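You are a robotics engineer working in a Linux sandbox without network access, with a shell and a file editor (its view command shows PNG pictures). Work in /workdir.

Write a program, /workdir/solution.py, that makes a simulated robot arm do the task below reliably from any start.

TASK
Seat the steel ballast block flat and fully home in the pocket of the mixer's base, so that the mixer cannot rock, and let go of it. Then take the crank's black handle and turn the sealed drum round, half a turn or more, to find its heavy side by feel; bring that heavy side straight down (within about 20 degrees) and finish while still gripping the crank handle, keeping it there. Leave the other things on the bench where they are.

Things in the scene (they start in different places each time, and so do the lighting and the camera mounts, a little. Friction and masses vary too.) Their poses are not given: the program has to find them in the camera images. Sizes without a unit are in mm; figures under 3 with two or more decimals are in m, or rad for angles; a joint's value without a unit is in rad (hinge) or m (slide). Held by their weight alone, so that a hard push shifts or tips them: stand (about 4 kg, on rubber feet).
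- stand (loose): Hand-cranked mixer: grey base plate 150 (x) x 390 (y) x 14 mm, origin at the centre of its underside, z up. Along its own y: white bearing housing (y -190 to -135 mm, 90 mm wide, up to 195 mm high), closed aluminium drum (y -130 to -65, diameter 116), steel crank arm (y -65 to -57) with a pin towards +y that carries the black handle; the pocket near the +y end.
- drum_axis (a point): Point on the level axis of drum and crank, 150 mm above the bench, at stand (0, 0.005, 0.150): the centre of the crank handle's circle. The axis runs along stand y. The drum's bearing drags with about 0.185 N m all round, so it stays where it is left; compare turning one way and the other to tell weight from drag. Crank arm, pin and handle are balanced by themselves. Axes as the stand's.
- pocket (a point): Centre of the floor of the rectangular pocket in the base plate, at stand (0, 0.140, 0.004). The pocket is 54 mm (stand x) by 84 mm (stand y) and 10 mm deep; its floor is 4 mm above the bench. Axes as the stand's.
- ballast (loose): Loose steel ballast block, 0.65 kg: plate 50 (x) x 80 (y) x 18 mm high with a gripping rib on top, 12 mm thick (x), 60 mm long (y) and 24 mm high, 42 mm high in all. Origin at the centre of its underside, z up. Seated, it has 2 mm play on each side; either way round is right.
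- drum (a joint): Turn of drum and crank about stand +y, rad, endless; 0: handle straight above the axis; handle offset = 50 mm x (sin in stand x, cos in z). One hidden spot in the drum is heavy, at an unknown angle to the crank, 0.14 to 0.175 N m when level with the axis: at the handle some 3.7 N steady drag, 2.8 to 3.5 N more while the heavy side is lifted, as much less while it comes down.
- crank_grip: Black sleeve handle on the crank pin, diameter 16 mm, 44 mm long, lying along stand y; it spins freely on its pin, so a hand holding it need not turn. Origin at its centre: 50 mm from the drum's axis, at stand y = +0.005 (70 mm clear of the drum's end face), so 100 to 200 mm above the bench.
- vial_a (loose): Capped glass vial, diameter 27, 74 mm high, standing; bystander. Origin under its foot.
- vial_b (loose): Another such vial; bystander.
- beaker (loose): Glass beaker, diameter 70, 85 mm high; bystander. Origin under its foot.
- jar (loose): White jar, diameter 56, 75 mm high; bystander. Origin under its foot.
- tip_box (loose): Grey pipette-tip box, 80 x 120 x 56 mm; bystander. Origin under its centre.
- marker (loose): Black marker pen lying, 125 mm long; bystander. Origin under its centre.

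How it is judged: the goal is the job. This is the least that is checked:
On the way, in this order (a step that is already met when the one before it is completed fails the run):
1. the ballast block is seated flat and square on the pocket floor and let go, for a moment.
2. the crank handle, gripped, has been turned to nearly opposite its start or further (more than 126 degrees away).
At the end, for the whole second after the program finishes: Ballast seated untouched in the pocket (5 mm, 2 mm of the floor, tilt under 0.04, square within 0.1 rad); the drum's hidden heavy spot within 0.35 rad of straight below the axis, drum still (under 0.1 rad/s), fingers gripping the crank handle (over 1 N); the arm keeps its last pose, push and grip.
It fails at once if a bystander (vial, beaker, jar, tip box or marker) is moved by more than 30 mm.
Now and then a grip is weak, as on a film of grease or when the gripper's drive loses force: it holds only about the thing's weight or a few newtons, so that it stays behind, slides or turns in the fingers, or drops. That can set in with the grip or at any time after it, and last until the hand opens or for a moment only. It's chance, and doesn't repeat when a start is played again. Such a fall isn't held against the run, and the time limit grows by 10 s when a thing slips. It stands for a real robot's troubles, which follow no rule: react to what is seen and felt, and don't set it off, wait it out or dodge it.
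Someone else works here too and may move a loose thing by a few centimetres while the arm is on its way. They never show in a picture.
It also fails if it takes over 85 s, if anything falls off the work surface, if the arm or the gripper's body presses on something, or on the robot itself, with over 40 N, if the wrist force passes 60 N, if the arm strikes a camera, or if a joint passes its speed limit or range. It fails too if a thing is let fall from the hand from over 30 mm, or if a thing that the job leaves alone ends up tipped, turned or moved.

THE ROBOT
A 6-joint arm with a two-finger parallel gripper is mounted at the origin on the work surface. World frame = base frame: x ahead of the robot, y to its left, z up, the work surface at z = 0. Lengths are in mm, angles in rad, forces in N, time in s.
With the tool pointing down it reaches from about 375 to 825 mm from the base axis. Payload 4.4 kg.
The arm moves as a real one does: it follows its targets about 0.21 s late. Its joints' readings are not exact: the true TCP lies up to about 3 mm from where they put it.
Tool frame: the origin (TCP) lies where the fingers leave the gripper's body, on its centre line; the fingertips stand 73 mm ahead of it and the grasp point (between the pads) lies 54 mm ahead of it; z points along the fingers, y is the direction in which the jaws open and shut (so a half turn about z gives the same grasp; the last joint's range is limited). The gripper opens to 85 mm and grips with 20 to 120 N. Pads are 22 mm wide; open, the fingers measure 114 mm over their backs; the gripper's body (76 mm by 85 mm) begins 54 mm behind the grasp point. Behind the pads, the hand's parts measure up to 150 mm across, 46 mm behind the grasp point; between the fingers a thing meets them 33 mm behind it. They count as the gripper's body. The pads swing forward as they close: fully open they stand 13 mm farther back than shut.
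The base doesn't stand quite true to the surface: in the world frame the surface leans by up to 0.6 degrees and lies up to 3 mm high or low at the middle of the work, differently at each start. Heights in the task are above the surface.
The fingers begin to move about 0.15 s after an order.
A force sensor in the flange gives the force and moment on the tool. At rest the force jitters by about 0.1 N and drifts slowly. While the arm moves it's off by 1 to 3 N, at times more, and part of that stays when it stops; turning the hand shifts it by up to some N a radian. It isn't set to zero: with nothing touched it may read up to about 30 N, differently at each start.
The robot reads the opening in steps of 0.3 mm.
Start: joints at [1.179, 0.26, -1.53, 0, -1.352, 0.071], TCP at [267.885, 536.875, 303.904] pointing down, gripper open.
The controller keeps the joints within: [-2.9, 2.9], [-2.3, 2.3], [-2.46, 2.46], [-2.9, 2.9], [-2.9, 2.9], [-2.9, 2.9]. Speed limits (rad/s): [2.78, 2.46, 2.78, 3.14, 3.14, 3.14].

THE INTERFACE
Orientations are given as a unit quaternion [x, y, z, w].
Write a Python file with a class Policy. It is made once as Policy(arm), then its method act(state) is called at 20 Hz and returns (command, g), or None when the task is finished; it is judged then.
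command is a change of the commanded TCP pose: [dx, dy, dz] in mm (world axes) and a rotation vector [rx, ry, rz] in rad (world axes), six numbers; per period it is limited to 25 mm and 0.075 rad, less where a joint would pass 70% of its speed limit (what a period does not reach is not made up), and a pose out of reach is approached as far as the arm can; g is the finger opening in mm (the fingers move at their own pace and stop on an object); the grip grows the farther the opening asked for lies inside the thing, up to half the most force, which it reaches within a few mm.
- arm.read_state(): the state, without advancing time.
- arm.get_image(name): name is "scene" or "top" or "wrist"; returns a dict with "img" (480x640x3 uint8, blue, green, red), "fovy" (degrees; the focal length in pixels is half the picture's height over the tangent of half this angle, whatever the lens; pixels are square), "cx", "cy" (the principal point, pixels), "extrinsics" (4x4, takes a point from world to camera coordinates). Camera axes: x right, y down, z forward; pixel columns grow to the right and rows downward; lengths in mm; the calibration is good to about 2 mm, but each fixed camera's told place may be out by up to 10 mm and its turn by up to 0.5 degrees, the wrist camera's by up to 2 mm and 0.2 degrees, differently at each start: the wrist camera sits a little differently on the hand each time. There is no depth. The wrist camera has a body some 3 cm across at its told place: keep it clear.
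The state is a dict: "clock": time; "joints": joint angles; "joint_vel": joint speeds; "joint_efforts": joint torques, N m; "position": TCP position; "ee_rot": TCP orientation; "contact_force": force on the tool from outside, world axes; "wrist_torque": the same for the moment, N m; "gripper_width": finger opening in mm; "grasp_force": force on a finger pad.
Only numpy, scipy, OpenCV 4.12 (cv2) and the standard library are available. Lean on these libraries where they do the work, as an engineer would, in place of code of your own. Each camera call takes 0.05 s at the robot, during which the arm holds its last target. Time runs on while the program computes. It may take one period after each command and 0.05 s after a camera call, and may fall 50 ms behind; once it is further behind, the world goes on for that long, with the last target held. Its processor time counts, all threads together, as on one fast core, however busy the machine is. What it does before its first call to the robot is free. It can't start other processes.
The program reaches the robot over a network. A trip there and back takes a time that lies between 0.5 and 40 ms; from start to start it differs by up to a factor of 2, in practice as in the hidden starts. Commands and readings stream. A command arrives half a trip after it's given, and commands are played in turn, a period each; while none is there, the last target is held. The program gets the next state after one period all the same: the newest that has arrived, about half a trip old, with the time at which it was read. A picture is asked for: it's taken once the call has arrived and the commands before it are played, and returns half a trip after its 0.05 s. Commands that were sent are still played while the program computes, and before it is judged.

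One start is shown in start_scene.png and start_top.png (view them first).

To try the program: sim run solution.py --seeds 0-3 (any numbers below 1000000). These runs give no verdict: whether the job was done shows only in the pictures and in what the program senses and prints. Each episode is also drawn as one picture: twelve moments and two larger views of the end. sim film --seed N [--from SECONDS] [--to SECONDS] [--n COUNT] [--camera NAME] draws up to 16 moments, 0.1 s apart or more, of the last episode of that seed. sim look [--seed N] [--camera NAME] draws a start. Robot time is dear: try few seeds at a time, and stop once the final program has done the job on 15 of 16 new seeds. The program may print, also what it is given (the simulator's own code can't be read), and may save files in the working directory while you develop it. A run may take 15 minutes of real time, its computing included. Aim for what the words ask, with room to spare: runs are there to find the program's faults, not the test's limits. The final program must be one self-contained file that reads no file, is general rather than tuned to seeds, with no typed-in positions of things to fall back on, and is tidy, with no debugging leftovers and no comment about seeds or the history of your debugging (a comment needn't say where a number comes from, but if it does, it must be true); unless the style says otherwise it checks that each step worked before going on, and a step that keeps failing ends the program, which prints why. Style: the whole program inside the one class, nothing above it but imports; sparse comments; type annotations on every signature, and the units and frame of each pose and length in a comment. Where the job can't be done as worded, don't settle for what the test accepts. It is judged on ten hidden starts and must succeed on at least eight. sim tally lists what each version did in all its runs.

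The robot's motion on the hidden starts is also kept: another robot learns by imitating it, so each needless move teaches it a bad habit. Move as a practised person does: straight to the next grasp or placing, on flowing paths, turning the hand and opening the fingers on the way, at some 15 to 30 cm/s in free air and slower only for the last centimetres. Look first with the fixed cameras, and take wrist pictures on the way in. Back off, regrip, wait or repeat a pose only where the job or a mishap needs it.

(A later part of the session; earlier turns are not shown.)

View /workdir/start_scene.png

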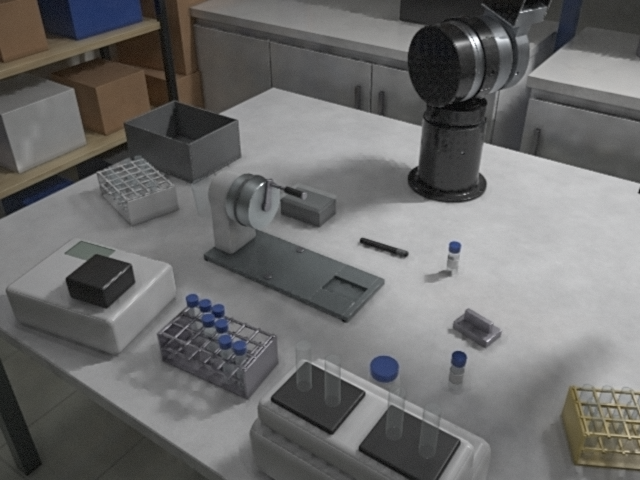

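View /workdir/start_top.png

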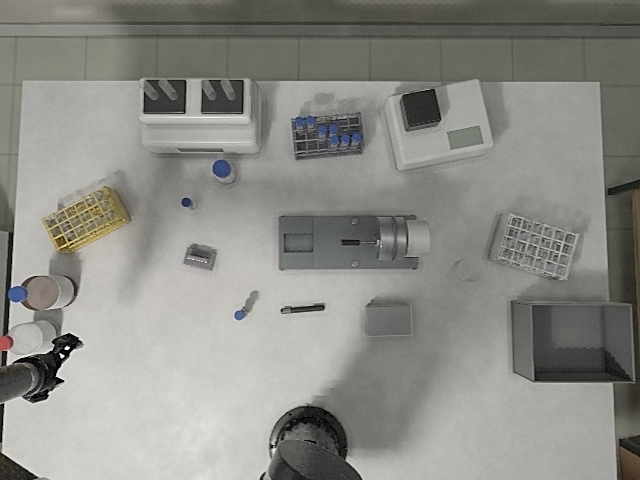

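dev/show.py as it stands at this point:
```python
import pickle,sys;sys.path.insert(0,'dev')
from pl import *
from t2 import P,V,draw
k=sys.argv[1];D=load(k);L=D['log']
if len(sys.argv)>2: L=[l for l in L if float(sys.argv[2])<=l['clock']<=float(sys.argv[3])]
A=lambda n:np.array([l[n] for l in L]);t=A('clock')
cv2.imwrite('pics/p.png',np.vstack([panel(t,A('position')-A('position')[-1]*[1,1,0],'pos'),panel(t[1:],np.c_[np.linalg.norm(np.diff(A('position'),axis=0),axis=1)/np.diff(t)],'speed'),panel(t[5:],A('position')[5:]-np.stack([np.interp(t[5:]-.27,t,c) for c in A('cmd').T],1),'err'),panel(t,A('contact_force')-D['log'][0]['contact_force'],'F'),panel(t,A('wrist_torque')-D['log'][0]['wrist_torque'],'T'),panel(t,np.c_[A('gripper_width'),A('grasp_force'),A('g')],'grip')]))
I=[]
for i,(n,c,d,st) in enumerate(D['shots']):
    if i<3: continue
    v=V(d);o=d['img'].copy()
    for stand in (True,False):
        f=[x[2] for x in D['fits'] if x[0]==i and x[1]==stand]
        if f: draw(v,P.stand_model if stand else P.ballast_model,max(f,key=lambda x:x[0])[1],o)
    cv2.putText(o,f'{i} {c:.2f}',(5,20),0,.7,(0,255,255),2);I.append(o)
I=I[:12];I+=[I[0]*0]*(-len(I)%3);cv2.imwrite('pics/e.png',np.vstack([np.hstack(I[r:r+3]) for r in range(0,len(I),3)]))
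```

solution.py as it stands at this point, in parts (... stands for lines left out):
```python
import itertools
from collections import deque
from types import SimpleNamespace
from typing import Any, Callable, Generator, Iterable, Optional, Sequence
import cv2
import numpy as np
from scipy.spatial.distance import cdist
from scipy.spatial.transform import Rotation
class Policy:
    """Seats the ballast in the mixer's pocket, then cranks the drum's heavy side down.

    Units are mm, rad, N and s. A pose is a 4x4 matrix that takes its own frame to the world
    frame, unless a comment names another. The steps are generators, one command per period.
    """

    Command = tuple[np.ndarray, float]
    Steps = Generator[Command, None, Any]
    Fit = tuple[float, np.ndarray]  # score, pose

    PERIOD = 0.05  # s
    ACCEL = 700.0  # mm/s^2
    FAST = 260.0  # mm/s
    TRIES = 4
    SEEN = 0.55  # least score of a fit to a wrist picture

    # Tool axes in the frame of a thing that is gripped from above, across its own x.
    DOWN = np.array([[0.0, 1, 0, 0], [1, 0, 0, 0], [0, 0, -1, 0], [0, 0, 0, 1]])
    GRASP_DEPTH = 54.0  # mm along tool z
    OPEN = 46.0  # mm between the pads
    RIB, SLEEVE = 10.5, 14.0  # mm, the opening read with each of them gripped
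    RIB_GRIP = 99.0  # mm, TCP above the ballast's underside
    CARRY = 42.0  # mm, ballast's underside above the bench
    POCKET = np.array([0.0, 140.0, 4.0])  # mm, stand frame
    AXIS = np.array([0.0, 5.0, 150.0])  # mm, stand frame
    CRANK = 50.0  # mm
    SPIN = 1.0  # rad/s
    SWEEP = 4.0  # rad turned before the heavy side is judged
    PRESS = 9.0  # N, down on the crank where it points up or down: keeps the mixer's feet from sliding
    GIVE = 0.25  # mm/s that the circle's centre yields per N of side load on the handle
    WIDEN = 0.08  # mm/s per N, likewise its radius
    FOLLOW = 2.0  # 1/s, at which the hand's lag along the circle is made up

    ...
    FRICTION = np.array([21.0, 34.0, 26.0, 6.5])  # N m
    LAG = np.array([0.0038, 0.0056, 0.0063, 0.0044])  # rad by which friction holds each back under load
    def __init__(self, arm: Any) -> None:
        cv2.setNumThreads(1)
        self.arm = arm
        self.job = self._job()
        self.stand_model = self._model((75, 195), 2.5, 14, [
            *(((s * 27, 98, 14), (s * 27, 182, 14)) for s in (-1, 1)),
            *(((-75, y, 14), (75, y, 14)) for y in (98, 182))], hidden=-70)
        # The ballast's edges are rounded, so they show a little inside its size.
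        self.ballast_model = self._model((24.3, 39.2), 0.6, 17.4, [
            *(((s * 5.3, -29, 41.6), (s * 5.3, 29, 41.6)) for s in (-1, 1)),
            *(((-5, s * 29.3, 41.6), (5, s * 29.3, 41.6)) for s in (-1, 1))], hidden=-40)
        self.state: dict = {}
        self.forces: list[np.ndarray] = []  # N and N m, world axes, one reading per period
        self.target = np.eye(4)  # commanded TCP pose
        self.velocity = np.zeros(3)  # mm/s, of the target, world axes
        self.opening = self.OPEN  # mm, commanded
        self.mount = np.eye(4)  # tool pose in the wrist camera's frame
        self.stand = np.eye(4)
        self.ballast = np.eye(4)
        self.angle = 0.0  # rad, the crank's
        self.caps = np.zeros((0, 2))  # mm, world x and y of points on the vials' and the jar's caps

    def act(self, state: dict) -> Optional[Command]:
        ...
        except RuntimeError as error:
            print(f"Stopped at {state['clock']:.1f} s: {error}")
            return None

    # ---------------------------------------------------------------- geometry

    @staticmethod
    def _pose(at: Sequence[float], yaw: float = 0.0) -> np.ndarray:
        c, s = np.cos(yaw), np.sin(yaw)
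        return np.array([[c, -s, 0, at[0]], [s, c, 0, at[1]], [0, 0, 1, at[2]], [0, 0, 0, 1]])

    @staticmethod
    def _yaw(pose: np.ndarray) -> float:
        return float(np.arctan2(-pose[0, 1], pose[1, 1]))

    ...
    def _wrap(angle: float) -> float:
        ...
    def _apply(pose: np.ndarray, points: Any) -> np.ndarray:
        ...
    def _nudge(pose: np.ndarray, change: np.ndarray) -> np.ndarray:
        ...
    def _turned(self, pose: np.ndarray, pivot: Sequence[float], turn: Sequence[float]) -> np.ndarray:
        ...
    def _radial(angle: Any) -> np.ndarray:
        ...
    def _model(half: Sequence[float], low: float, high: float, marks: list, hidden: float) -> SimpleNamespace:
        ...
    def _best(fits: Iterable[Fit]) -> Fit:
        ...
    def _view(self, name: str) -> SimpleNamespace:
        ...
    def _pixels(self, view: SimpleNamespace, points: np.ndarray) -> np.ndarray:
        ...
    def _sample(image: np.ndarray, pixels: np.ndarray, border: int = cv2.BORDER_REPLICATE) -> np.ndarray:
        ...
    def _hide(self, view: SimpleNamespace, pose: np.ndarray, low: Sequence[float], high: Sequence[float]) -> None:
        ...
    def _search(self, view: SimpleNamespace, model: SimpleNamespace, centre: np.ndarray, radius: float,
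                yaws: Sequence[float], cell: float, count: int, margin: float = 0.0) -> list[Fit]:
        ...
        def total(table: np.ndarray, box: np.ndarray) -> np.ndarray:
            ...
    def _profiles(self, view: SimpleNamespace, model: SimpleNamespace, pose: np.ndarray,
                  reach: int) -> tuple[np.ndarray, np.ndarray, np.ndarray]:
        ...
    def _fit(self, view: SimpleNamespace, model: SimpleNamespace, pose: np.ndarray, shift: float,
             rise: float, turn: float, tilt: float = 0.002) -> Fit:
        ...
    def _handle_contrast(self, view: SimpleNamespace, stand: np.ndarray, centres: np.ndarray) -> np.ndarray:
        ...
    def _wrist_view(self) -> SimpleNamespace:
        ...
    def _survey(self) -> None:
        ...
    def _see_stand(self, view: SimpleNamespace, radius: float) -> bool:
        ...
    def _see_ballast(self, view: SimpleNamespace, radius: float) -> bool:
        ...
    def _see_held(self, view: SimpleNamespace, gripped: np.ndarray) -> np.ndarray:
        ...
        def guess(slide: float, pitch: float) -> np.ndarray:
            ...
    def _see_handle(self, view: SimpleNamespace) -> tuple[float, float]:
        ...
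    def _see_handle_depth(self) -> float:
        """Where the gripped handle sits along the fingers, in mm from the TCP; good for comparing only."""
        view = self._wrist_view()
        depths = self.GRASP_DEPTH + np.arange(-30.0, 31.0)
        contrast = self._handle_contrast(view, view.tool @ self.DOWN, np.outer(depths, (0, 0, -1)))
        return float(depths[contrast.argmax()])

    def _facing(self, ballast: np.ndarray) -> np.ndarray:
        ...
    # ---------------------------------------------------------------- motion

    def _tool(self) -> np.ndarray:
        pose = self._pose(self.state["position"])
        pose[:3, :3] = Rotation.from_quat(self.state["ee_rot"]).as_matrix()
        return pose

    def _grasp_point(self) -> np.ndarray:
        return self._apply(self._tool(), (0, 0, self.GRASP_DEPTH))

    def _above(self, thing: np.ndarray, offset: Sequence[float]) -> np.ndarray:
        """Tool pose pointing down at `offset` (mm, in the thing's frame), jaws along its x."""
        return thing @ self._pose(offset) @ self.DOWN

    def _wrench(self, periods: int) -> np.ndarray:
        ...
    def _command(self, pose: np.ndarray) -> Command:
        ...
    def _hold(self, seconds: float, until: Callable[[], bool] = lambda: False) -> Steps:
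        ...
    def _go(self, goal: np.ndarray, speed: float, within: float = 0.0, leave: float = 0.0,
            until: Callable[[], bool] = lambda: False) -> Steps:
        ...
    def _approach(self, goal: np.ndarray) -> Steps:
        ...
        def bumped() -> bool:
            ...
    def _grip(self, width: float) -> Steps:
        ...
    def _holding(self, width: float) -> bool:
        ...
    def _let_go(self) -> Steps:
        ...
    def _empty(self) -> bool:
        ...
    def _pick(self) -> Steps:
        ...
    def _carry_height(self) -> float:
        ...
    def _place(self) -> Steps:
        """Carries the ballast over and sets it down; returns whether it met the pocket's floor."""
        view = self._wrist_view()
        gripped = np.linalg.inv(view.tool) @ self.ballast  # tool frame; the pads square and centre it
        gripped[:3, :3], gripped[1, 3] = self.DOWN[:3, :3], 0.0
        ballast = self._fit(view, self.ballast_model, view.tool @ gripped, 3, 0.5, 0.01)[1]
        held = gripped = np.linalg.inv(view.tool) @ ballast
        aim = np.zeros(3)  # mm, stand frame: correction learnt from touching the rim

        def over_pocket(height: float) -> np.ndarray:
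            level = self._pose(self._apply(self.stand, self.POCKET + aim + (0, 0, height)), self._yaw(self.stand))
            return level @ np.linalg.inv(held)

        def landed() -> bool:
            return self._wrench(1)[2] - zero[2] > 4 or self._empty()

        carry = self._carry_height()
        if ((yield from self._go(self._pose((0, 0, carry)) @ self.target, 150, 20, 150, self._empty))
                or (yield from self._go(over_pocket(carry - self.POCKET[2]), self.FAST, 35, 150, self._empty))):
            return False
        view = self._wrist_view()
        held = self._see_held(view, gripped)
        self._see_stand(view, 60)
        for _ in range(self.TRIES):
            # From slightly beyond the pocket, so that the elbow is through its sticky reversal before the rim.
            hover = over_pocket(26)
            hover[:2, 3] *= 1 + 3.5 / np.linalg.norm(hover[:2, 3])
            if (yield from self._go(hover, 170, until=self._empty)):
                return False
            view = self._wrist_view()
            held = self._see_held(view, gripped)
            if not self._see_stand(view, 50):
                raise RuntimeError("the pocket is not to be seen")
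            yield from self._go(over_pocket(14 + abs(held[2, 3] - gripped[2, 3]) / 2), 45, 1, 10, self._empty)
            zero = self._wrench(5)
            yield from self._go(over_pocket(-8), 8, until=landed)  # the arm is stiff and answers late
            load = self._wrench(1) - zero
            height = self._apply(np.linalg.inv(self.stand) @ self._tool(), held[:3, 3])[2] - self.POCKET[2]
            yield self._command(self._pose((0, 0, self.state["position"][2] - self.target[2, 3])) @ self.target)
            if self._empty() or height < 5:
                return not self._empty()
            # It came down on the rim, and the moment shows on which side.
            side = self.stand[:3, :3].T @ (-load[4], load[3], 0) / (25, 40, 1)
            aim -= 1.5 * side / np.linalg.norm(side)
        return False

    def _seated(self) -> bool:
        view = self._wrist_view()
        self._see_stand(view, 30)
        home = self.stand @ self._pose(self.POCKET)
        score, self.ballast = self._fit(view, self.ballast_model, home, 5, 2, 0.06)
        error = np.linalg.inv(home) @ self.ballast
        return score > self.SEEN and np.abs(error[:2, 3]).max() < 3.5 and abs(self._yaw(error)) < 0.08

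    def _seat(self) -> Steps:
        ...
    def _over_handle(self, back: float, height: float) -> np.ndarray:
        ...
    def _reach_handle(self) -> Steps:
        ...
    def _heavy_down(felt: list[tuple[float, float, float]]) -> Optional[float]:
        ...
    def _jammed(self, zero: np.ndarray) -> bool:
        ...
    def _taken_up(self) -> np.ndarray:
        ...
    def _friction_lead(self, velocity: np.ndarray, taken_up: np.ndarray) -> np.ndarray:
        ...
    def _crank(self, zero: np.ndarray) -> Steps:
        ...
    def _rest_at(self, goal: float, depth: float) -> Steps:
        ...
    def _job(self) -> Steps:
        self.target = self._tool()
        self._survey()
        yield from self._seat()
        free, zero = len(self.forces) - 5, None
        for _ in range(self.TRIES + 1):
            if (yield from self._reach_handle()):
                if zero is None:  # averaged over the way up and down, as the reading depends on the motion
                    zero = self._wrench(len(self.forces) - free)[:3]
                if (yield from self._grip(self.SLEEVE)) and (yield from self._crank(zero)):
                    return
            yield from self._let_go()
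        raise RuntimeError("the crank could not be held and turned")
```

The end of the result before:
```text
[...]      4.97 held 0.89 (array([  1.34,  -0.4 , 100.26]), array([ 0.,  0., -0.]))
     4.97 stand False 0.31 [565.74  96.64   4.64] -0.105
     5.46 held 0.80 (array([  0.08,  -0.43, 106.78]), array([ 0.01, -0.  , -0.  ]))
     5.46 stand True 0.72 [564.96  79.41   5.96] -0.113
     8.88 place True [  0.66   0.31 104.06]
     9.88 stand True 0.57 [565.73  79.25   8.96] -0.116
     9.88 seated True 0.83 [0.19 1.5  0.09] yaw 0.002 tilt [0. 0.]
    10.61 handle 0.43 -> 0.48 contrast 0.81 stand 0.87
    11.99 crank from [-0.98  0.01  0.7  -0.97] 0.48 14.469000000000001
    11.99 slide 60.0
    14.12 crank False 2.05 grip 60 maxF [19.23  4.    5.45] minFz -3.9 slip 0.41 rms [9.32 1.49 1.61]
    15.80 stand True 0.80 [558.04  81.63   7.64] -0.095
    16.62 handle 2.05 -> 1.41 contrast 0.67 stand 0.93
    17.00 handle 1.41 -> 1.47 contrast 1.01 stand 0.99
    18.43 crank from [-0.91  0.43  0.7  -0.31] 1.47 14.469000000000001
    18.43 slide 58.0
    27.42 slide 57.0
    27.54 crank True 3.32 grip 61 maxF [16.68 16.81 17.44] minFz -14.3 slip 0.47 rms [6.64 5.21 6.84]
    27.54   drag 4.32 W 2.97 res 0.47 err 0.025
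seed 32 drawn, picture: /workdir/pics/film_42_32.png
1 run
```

```bash
cd /workdir && python3 dev/show.py 26 3 11
```

View /workdir/pics/e.png

View /workdir/pics/p.png

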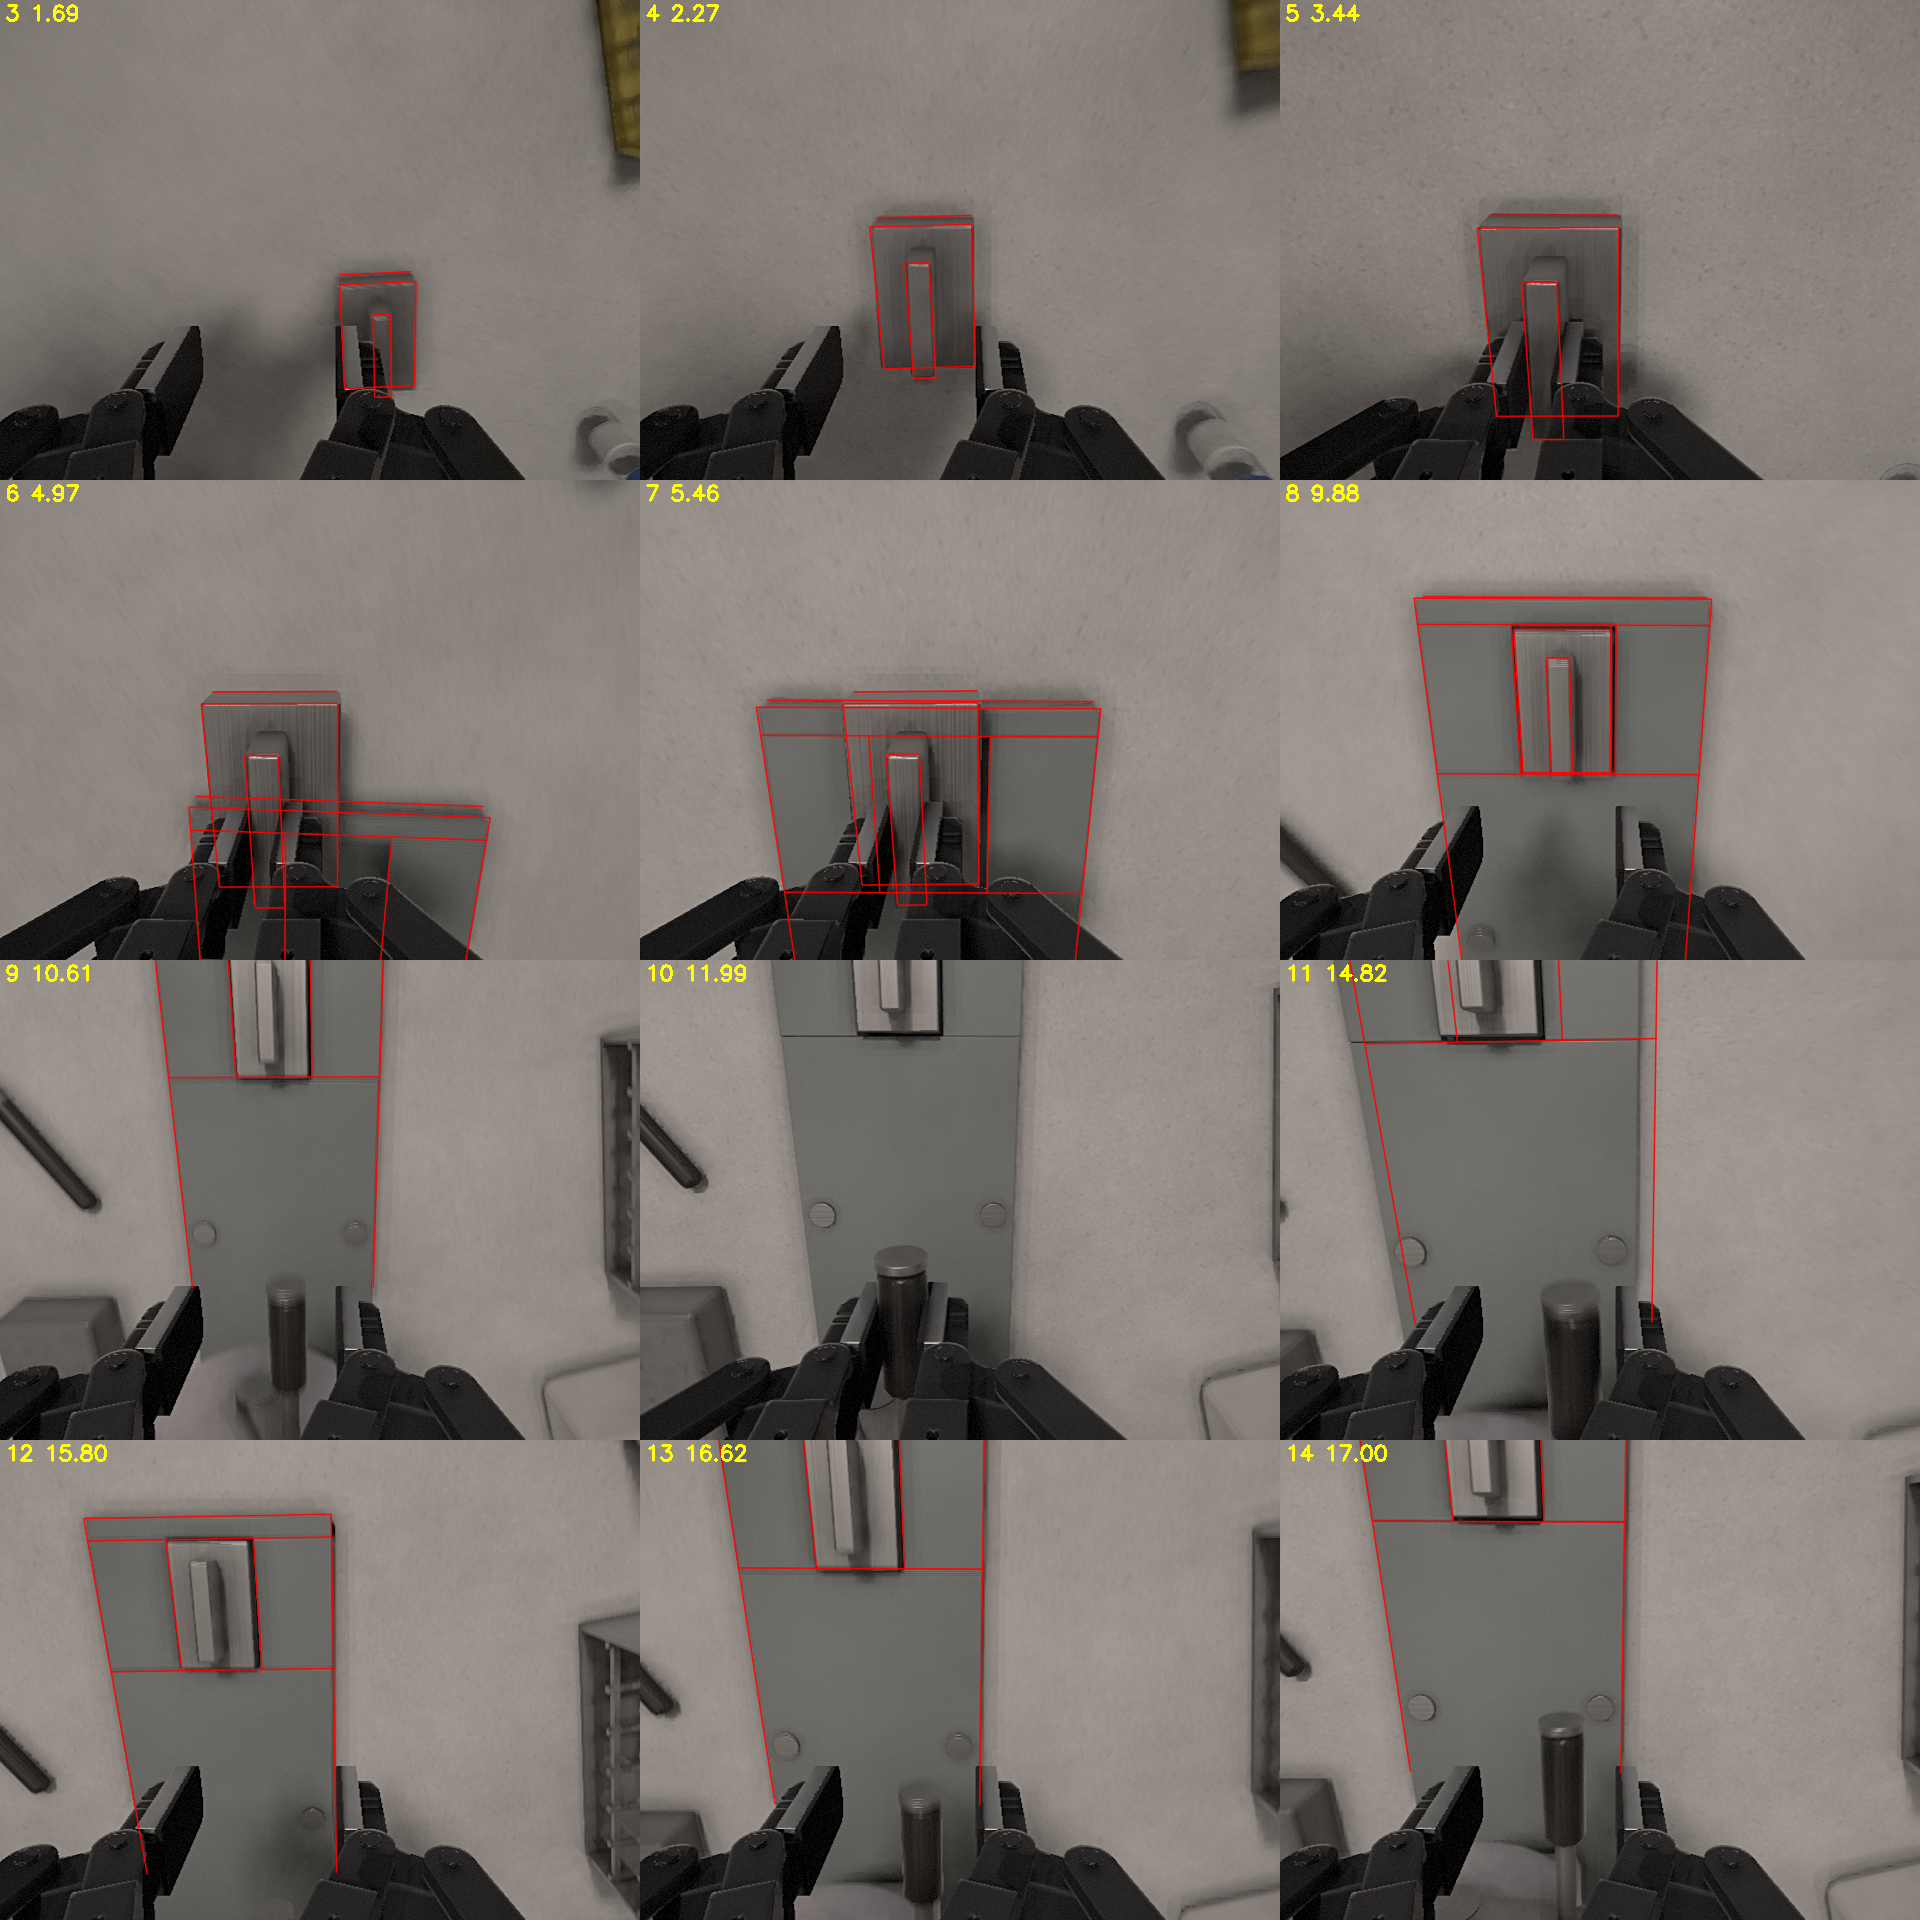

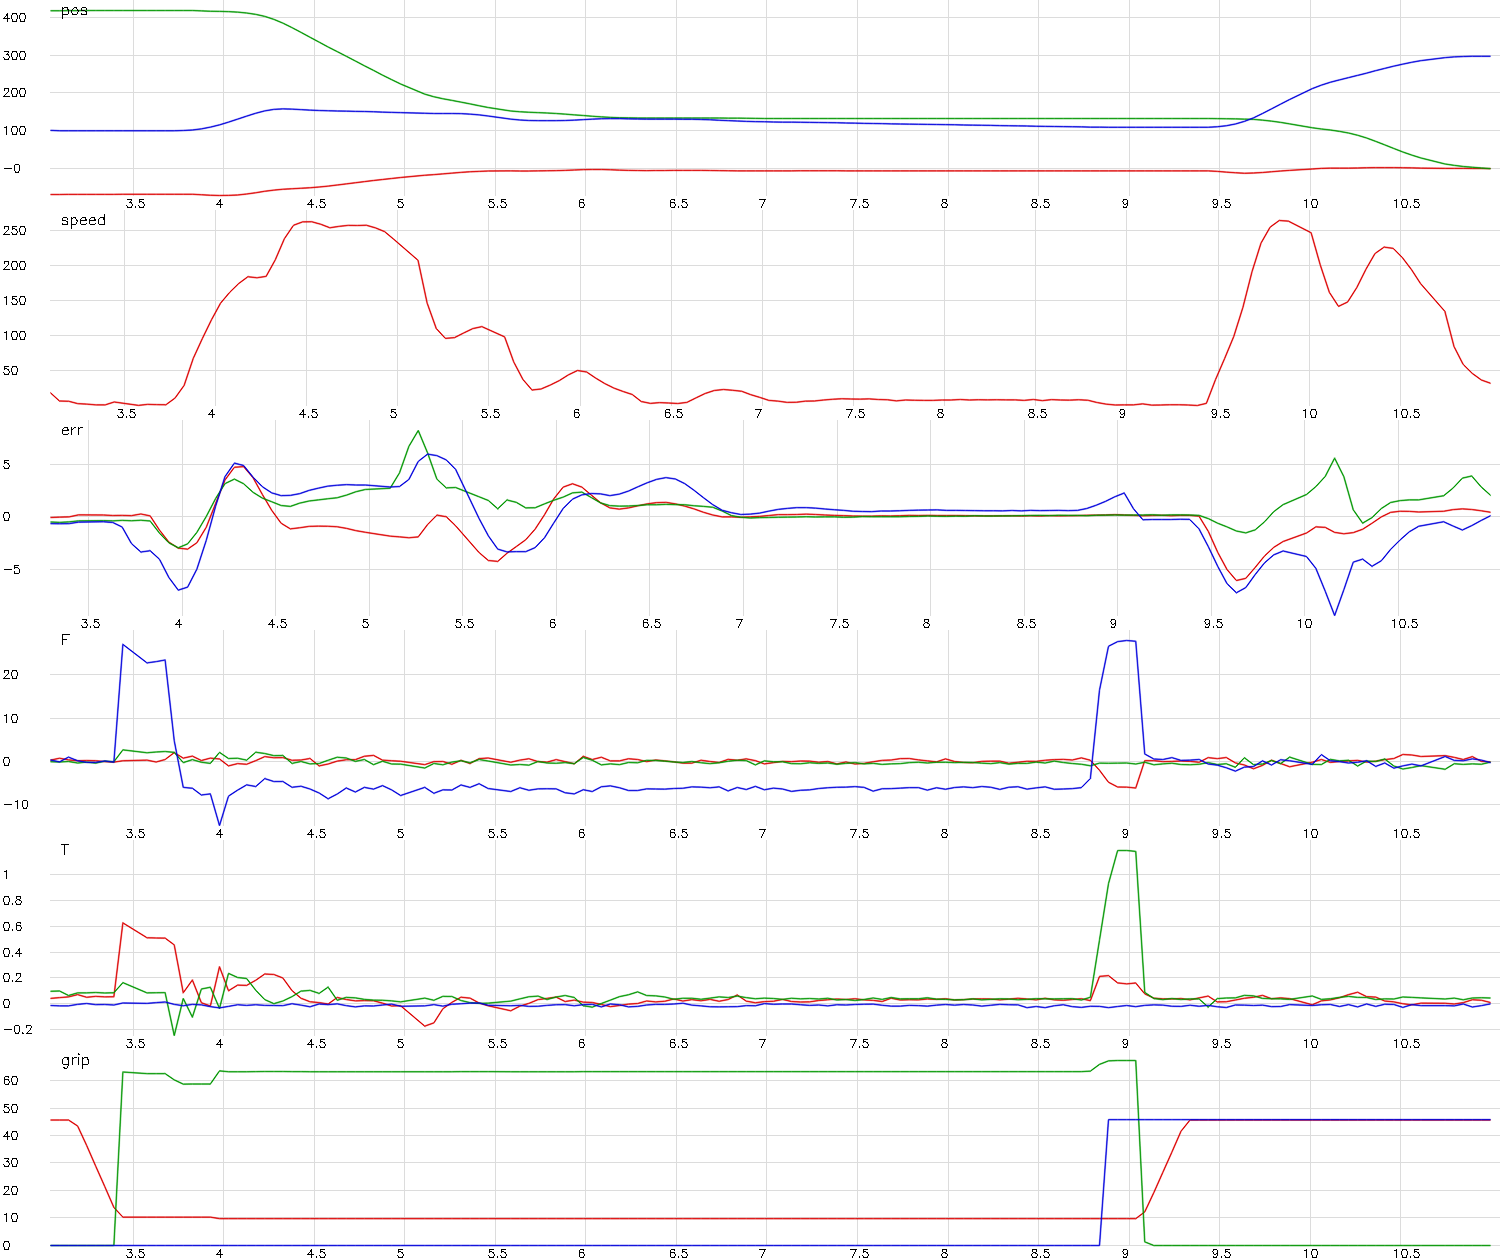

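```bash
cd /workdir && python3 - <<'E'
s=open('solution.py').read()
def R(a,b):
    global s
    assert s.count(a)==1,a
    s=s.replace(a,b)
R('''            view = self._wrist_view()
            held = self._see_held(view, gripped)
            if not self._see_stand(view, 50):
                raise RuntimeError("the pocket is not to be seen")
''','''            for wait in (0.0, 0.4):  # a picture taken on the move may be too blurred
                yield from self._hold(wait)
                view = self._wrist_view()
                held = self._see_held(view, gripped)
                if self._see_stand(view, 50):
                    break
            else:
                raise RuntimeError("the pocket is not to be seen")
''')
R('''(yield from self._crank(zero)):
                    return
''','''(yield from self._crank(zero)):
                    print(f"Done: ballast seated, heavy side down with the crank at {self._wrap(self.angle):.2f} rad")
                    return
''')
R("    Command = tuple[np.ndarray, float]\n","    Command = tuple[np.ndarray, float]  # TCP shift in mm and turn in rad (world axes), opening in mm\n")
R("    GRASP_DEPTH = 54.0","    GRASP_DEPTH = 54.0")
R("    CRANK = 50.0  # mm\n","    CRANK = 50.0  # mm from the drum's axis to the handle\n")
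R("        self.stand = np.eye(4)\n        self.ballast = np.eye(4)\n","        self.stand = np.eye(4)  # pose, as last seen\n        self.ballast = np.eye(4)  # pose, as last seen\n")
R('''    def _pose(at: Sequence[float], yaw: float = 0.0) -> np.ndarray:
''','''    def _pose(at: Sequence[float], yaw: float = 0.0) -> np.ndarray:
        """A level pose at `at` (mm), turned by `yaw` (rad) about z."""
''')
R('''    def _grasp_point(self) -> np.ndarray:
''','''    def _grasp_point(self) -> np.ndarray:
        """The point between the pads, world mm."""
''')
R('''        def over_pocket(height: float) -> np.ndarray:
''','''        def over_pocket(height: float) -> np.ndarray:
            """Tool pose that holds the ballast level, `height` mm above the pocket's floor."""
''')
R('''    def _seated(self) -> bool:
''','''    def _seated(self) -> bool:
        """Whether a wrist picture shows the ballast home in the pocket."""
''')
open('solution.py','w').write(s)
E
awk 'length>120' solution.py; python3 -m pyflakes solution.py 2>/dev/null; sed -n 425,760p solution.py
```

```text
    def _tool(self) -> np.ndarray:
        pose = self._pose(self.state["position"])
        pose[:3, :3] = Rotation.from_quat(self.state["ee_rot"]).as_matrix()
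        return pose

    def _grasp_point(self) -> np.ndarray:
        """The point between the pads, world mm."""
        return self._apply(self._tool(), (0, 0, self.GRASP_DEPTH))

    def _above(self, thing: np.ndarray, offset: Sequence[float]) -> np.ndarray:
        """Tool pose pointing down at `offset` (mm, in the thing's frame), jaws along its x."""
        return thing @ self._pose(offset) @ self.DOWN

    def _wrench(self, periods: int) -> np.ndarray:
        return np.mean(self.forces[-periods:], 0)

    def _command(self, pose: np.ndarray) -> Command:
        shift = pose[:3, 3] - self.target[:3, 3]
        turn = Rotation.from_matrix(pose[:3, :3] @ self.target[:3, :3].T).as_rotvec()
        self.target, self.velocity = pose.copy(), shift / self.PERIOD
        return np.r_[shift, turn], self.opening

    def _hold(self, seconds: float, until: Callable[[], bool] = lambda: False) -> Steps:
        for _ in range(round(seconds / self.PERIOD)):
            if until():
                return True
            yield self._command(self.target)
        return until()

    def _go(self, goal: np.ndarray, speed: float, within: float = 0.0, leave: float = 0.0,
            until: Callable[[], bool] = lambda: False) -> Steps:
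        """Steers the target towards a pose, to pass `within` mm of it at `leave` mm/s.
        Returns whether `until` cut the move short."""
        while not until():
            pose = self.target.copy()
            gap = goal[:3, 3] - pose[:3, 3]
            distance = np.linalg.norm(gap)
            turn = Rotation.from_matrix(goal[:3, :3] @ pose[:3, :3].T)
            if distance <= within + 1e-6 and turn.magnitude() < 0.002 + within / 300:
                return False
            ahead = max(distance - within, 1e-6)
            wanted = min(speed, np.sqrt(leave ** 2 + self.ACCEL * ahead))
            change = gap / max(distance, 1e-6) * wanted - self.velocity
            change *= min(1.0, self.ACCEL * self.PERIOD / max(np.linalg.norm(change), 1e-6))
            step = (self.velocity + change) * self.PERIOD
            if distance < max(np.linalg.norm(step), 0.5):
                step = gap
            share = min(1.0, 1.3 * max(np.linalg.norm(step), 0.5) / ahead, 0.05 / max(turn.magnitude(), 1e-6))
            pose[:3, 3] += step
            pose[:3, :3] = (turn ** share).as_matrix() @ pose[:3, :3]
            yield self._command(pose)
        return True

    def _approach(self, goal: np.ndarray) -> Steps:
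        """Lowers the open fingers round a thing; returns whether they got there untouched."""
        zero = self._wrench(6)

        def bumped() -> bool:
            return self._wrench(1)[2] - zero[2] > 8

        if (yield from self._go(goal, 80, until=bumped)) or (yield from self._hold(0.15, bumped)):
            yield self._command(self._tool())
            return False
        return True

    def _grip(self, width: float) -> Steps:
        """Closes the fingers; returns whether they hold something about `width` mm thick firmly."""
        self.opening = 0.0
        yield from self._hold(0.9, lambda: self.state["grasp_force"] > 40 or self.state["gripper_width"] < width - 5)
        return self._holding(width)

    def _holding(self, width: float) -> bool:
        return self.state["grasp_force"] > 20 and abs(self.state["gripper_width"] - width) < 3.5

    def _let_go(self) -> Steps:
        """Opens the fingers and draws them up clear."""
        self.opening = self.OPEN
        yield from self._hold(1.0, lambda: self._empty() or self.state["gripper_width"] > 20)
        yield from self._go(self._pose((0, 0, 40)) @ self.target, self.FAST, 15, 150)

    def _empty(self) -> bool:
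        return self.state["gripper_width"] < 7

    # ---------------------------------------------------------------- ballast

    def _pick(self) -> Steps:
        """Grips the ballast's rib, looking on the way in; returns whether the grip is good."""
        for height, radius in ((80, 90), (190, 170)):
            level = self._pose(self.ballast[:3, 3], self._yaw(self.ballast))
            yield from self._go(self._above(level, (0, 0, self.RIB_GRIP + height)), self.FAST, 35, 170)
            if self._see_ballast(self._wrist_view(), radius):
                break
        else:
            raise RuntimeError("the ballast is not to be found standing upright")
        for _ in range(self.TRIES):
            expected = self.ballast[:2, 3]
            yield from self._go(self._above(self.ballast, (0, 0, self.RIB_GRIP + 36)), 170, 6, 70)
            if not self._see_ballast(self._wrist_view(), 60):
                return False
            if np.linalg.norm(self.ballast[:2, 3] - expected) < 8:
                return ((yield from self._approach(self._above(self.ballast, (0, 0, self.RIB_GRIP))))
                        and (yield from self._grip(self.RIB)))
        return False

    def _carry_height(self) -> float:
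        """mm above the bench: low, so that a slip does no harm, unless a vial or the jar is in the way."""
        route = np.linspace(self.ballast[:2, 3], self._apply(self.stand, self.POCKET)[:2], 30)
        return self.CARRY + (70 if cdist(route, self.caps).min(initial=np.inf) < 45 else 0)

    def _place(self) -> Steps:
        """Carries the ballast over and sets it down; returns whether it met the pocket's floor."""
        view = self._wrist_view()
        gripped = np.linalg.inv(view.tool) @ self.ballast  # tool frame; the pads square and centre it
        gripped[:3, :3], gripped[1, 3] = self.DOWN[:3, :3], 0.0
        ballast = self._fit(view, self.ballast_model, view.tool @ gripped, 3, 0.5, 0.01)[1]
        held = gripped = np.linalg.inv(view.tool) @ ballast
        aim = np.zeros(3)  # mm, stand frame: correction learnt from touching the rim

        def over_pocket(height: float) -> np.ndarray:
            """Tool pose that holds the ballast level, `height` mm above the pocket's floor."""
            level = self._pose(self._apply(self.stand, self.POCKET + aim + (0, 0, height)), self._yaw(self.stand))
            return level @ np.linalg.inv(held)

        def landed() -> bool:
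            return self._wrench(1)[2] - zero[2] > 4 or self._empty()

        carry = self._carry_height()
        if ((yield from self._go(self._pose((0, 0, carry)) @ self.target, 150, 20, 150, self._empty))
                or (yield from self._go(over_pocket(carry - self.POCKET[2]), self.FAST, 35, 150, self._empty))):
            return False
        view = self._wrist_view()
        held = self._see_held(view, gripped)
        self._see_stand(view, 60)
        for _ in range(self.TRIES):
            # From slightly beyond the pocket, so that the elbow is through its sticky reversal before the rim.
            hover = over_pocket(26)
            hover[:2, 3] *= 1 + 3.5 / np.linalg.norm(hover[:2, 3])
            if (yield from self._go(hover, 170, until=self._empty)):
                return False
            for wait in (0.0, 0.4):  # a picture taken on the move may be too blurred
                yield from self._hold(wait)
                view = self._wrist_view()
                held = self._see_held(view, gripped)
                if self._see_stand(view, 50):
                    break
            else:
                raise RuntimeError("the pocket is not to be seen")
            yield from self._go(over_pocket(14 + abs(held[2, 3] - gripped[2, 3]) / 2), 45, 1, 10, self._empty)
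            zero = self._wrench(5)
            yield from self._go(over_pocket(-8), 8, until=landed)  # the arm is stiff and answers late
            load = self._wrench(1) - zero
            height = self._apply(np.linalg.inv(self.stand) @ self._tool(), held[:3, 3])[2] - self.POCKET[2]
            yield self._command(self._pose((0, 0, self.state["position"][2] - self.target[2, 3])) @ self.target)
            if self._empty() or height < 5:
                return not self._empty()
            # It came down on the rim, and the moment shows on which side.
            side = self.stand[:3, :3].T @ (-load[4], load[3], 0) / (25, 40, 1)
            aim -= 1.5 * side / np.linalg.norm(side)
        return False

    def _seated(self) -> bool:
        """Whether a wrist picture shows the ballast home in the pocket."""
        view = self._wrist_view()
        self._see_stand(view, 30)
        home = self.stand @ self._pose(self.POCKET)
        score, self.ballast = self._fit(view, self.ballast_model, home, 5, 2, 0.06)
        error = np.linalg.inv(home) @ self.ballast
        return score > self.SEEN and np.abs(error[:2, 3]).max() < 3.5 and abs(self._yaw(error)) < 0.08

    def _seat(self) -> Steps:
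        for _ in range(self.TRIES):
            picked = yield from self._pick()
            placed = picked and (yield from self._place())
            if picked and not placed:
                self.ballast = self._pose(self.state["position"] * (1, 1, 0), self._yaw(self.ballast))
            yield from self._let_go()
            if placed:
                yield from self._go(self._over_handle(80, 45), self.FAST, 70, 200)
                if self._seated():
                    return
        raise RuntimeError("the ballast could not be seated")

    # ---------------------------------------------------------------- crank

    def _over_handle(self, back: float, height: float) -> np.ndarray:
        """Tool pose `back` mm along stand y and `height` mm above the one that grips the handle."""
        handle = self.AXIS + self.CRANK * self._radial(self.angle)
        return self._above(self.stand, handle + (0, back, self.GRASP_DEPTH + height))

    def _reach_handle(self) -> Steps:
        """Brings the open fingers round the handle, looking on the way in; returns whether it could."""
        for _ in range(self.TRIES):
            yield from self._go(self._over_handle(0, 48), self.FAST, 10, 80)
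            view = self._wrist_view()
            score, stand = self._fit(view, self.stand_model, self.stand, 3, 0.5, 0.01)
            if score > self.SEEN:
                self.stand = stand
                score, angle = self._see_handle(view)
                if score > self.SEEN:
                    error, self.angle = abs(angle - self.angle), angle
                    if error < 0.25:
                        return (yield from self._approach(self._over_handle(0, 0)))
                    continue
            yield from self._go(self._over_handle(110, 60), self.FAST)
            if not self._see_stand(self._wrist_view(), 90):
                raise RuntimeError("the mixer is not where it was")
        return False

    @staticmethod
    def _heavy_down(felt: list[tuple[float, float, float]]) -> Optional[float]:
        """The crank angle at which the heavy side is down, or None if what was felt makes no sense.
        Each sample is a crank angle, the sense of turning and the push along the circle in N."""
        angle, sense, push = np.transpose(felt)
        terms = np.c_[sense, np.sin(angle), np.cos(angle)]
        drag, a, b = fit = np.linalg.lstsq(terms, push, rcond=None)[0]
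        sound = 2.5 < drag < 6.5 and 1.8 < np.hypot(a, b) < 5.0 and np.std(terms @ fit - push) < 1.1
        return float(np.arctan2(-b, a)) if sound else None

    def _jammed(self, zero: np.ndarray) -> bool:
        """Whether the hand drags the mixer instead of turning the crank, as when the handle has slid."""
        forces = np.array(self.forces[-12:])[:, :3] - zero
        return np.abs(forces @ self.stand[:3, 0]).min() > 13.5 or np.linalg.norm(forces[-1]) > 46

    def _taken_up(self) -> np.ndarray:
        """The signed share of its friction that each joint's drive is pushing against at rest."""
        _, shoulder, elbow = self.state["joints"][:3]
        upper, fore = np.sin(shoulder), np.sin(shoulder - elbow)
        weight = (0, -123 * upper - 22 * fore, -37 * fore, 0)  # N m
        efforts = self.state["joint_efforts"][[0, 1, 2, 4]] * (1, 1, -1, -1)
        return np.clip((efforts - weight) / self.FRICTION, -1, 1) * (1, 1, 0.7, 1)  # the elbow's is the least sure

    def _friction_lead(self, velocity: np.ndarray, taken_up: np.ndarray) -> np.ndarray:
        """Shift (mm) and turn (rad), world axes, that make up for the joints' friction at a TCP velocity.

        Under load a joint trails its target by a fixed angle. Left alone, that angle's flip at each
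        reversal throws the hand off the crank's circle hard enough to shift the mixer.
        """
        base, shoulder = self.state["joints"][:2]
        tcp, up, out = self.state["position"], np.array([0, 0, 1.0]), np.array([np.cos(base), np.sin(base), 0])
        level = np.cross(up, out)
        # Base, shoulder, elbow and wrist joints with the tool pointing down: axes, and points in world mm.
        axes = np.array([up, level, level, level])
        points = np.array([0 * up, 345 * up, 345 * up + 376 * (np.sin(shoulder) * out + np.cos(shoulder) * up),
                           tcp + 293 * up])
        shifts = np.cross(axes, tcp - points)
        rates = np.linalg.solve(np.c_[shifts, axes @ level].T, np.r_[velocity, 0])
        leads = (np.tanh(rates / (0.0006, 0.004, 0.004, 0.003)) - taken_up) * self.LAG
        return np.r_[leads @ shifts, leads[1:].sum() * level]

    def _crank(self, zero: np.ndarray) -> Steps:
        """Turns the gripped handle, feels for the heavy side and brings it down; returns whether the
        grip lasted. `zero` is the force read with nothing touched (N, world axes)."""
        axes, start = self.stand[:3, :3], self.target.copy()
        centre = start[:3, 3] - self.CRANK * axes @ self._radial(self.angle)  # of the target's circle, world mm
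        hub = self._grasp_point() - self.CRANK * axes @ self._radial(self.angle)  # of the hand's, world mm
        lead, taken_up, radius = np.zeros(6), self._taken_up(), self.CRANK
        aims = deque([self.angle] * 6, 6)  # rad, as commanded during the arm's delay
        aim, rate, goal, arrived, felt = self.angle, 0.0, None, 0, []
        depth = self._see_handle_depth()
        while arrived < 8:
            offset = axes.T @ (self._grasp_point() - hub)
            moved = self._wrap(np.arctan2(offset[0], offset[2]) - self.angle)
            self.angle += moved
            radial, tangent = self._radial(self.angle + np.array([0, np.pi / 2])) @ axes.T
            stray = np.hypot(offset[0], offset[2]) - self.CRANK
            hub += 0.02 * stray * radial
            force = self._wrench(1)[:3] - zero
            if not self._holding(self.SLEEVE) or abs(stray) > 6 or self._jammed(zero):
                return False
            if abs(moved) > 0.4 * self.SPIN * self.PERIOD:
                felt.append((self.angle, np.sign(moved), -force @ tangent))

            if felt and np.ptp(felt, axis=0)[0] > self.SWEEP and (goal is None or abs(goal - aim) > 0.15):
                down = self._heavy_down(felt)
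                if down is None:
                    return False
                near = aim + 0.4 * rate if goal is None else goal
                goal = near + self._wrap(down - near)
            behind = self.CRANK * (aims[0] - self.angle)  # mm
            left = np.pi if goal is None else goal - aim
            wanted = np.sign(left) * min(self.SPIN, np.sqrt(2.5 * abs(left)), abs(left) / self.PERIOD)
            rate += np.clip(wanted - rate, -2 * self.PERIOD, 2 * self.PERIOD)
            aim += rate * self.PERIOD
            aims.append(aim)
            if abs(left) < 0.005:
                arrived += 1
            else:
                # The lead is timed one period behind the aim.
                heading = np.sign(rate) * axes @ self._radial(aim + np.pi / 2 - rate * self.PERIOD)
                lead += 0.6 * (self._friction_lead(self.SPIN * self.CRANK * heading, taken_up) - lead)

            outward = force @ radial - self.PRESS * radial[2]
            side = outward * radial + (force @ axes[:, 1]) * axes[:, 1]
            radius += self.WIDEN * outward * self.PERIOD
            centre += (self.GIVE * side + self.FOLLOW * behind * tangent) * self.PERIOD
            pose = self._pose(centre + radius * axes @ self._radial(aim) + lead[:3])
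            pose[:3, :3] = Rotation.from_rotvec(lead[3:]).as_matrix() @ start[:3, :3]
            yield self._command(pose)
        return (yield from self._rest_at(goal, depth))

    def _rest_at(self, goal: float, depth: float) -> Steps:
        """Stops pushing and lets the drum come to rest; returns whether the handle is held at `goal` rad."""
        yield from self._go(self._tool(), 30)
        for _ in range(8):
            before = self._grasp_point()
            yield from self._hold(0.3)
            if np.linalg.norm(self._grasp_point() - before) < 0.4:
                break
        if abs(self.angle - goal) > 0.15 or abs(self._see_handle_depth() - depth) > 9:
            return False
        yield self._command(self.target)
        return self._holding(self.SLEEVE)

    def _job(self) -> Steps:
        self.target = self._tool()
        self._survey()
        yield from self._seat()
        free, zero = len(self.forces) - 5, None
        for _ in range(self.TRIES + 1):
            if (yield from self._reach_handle()):
                if zero is None:  # averaged over the way up and down, as the reading depends on the motion
                    zero = self._wrench(len(self.forces) - free)[:3]
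                if (yield from self._grip(self.SLEEVE)) and (yield from self._crank(zero)):
                    print(f"Done: ballast seated, heavy side down with the crank at {self._wrap(self.angle):.2f} rad")
                    return
            yield from self._let_go()
        raise RuntimeError("the crank could not be held and turned")
```

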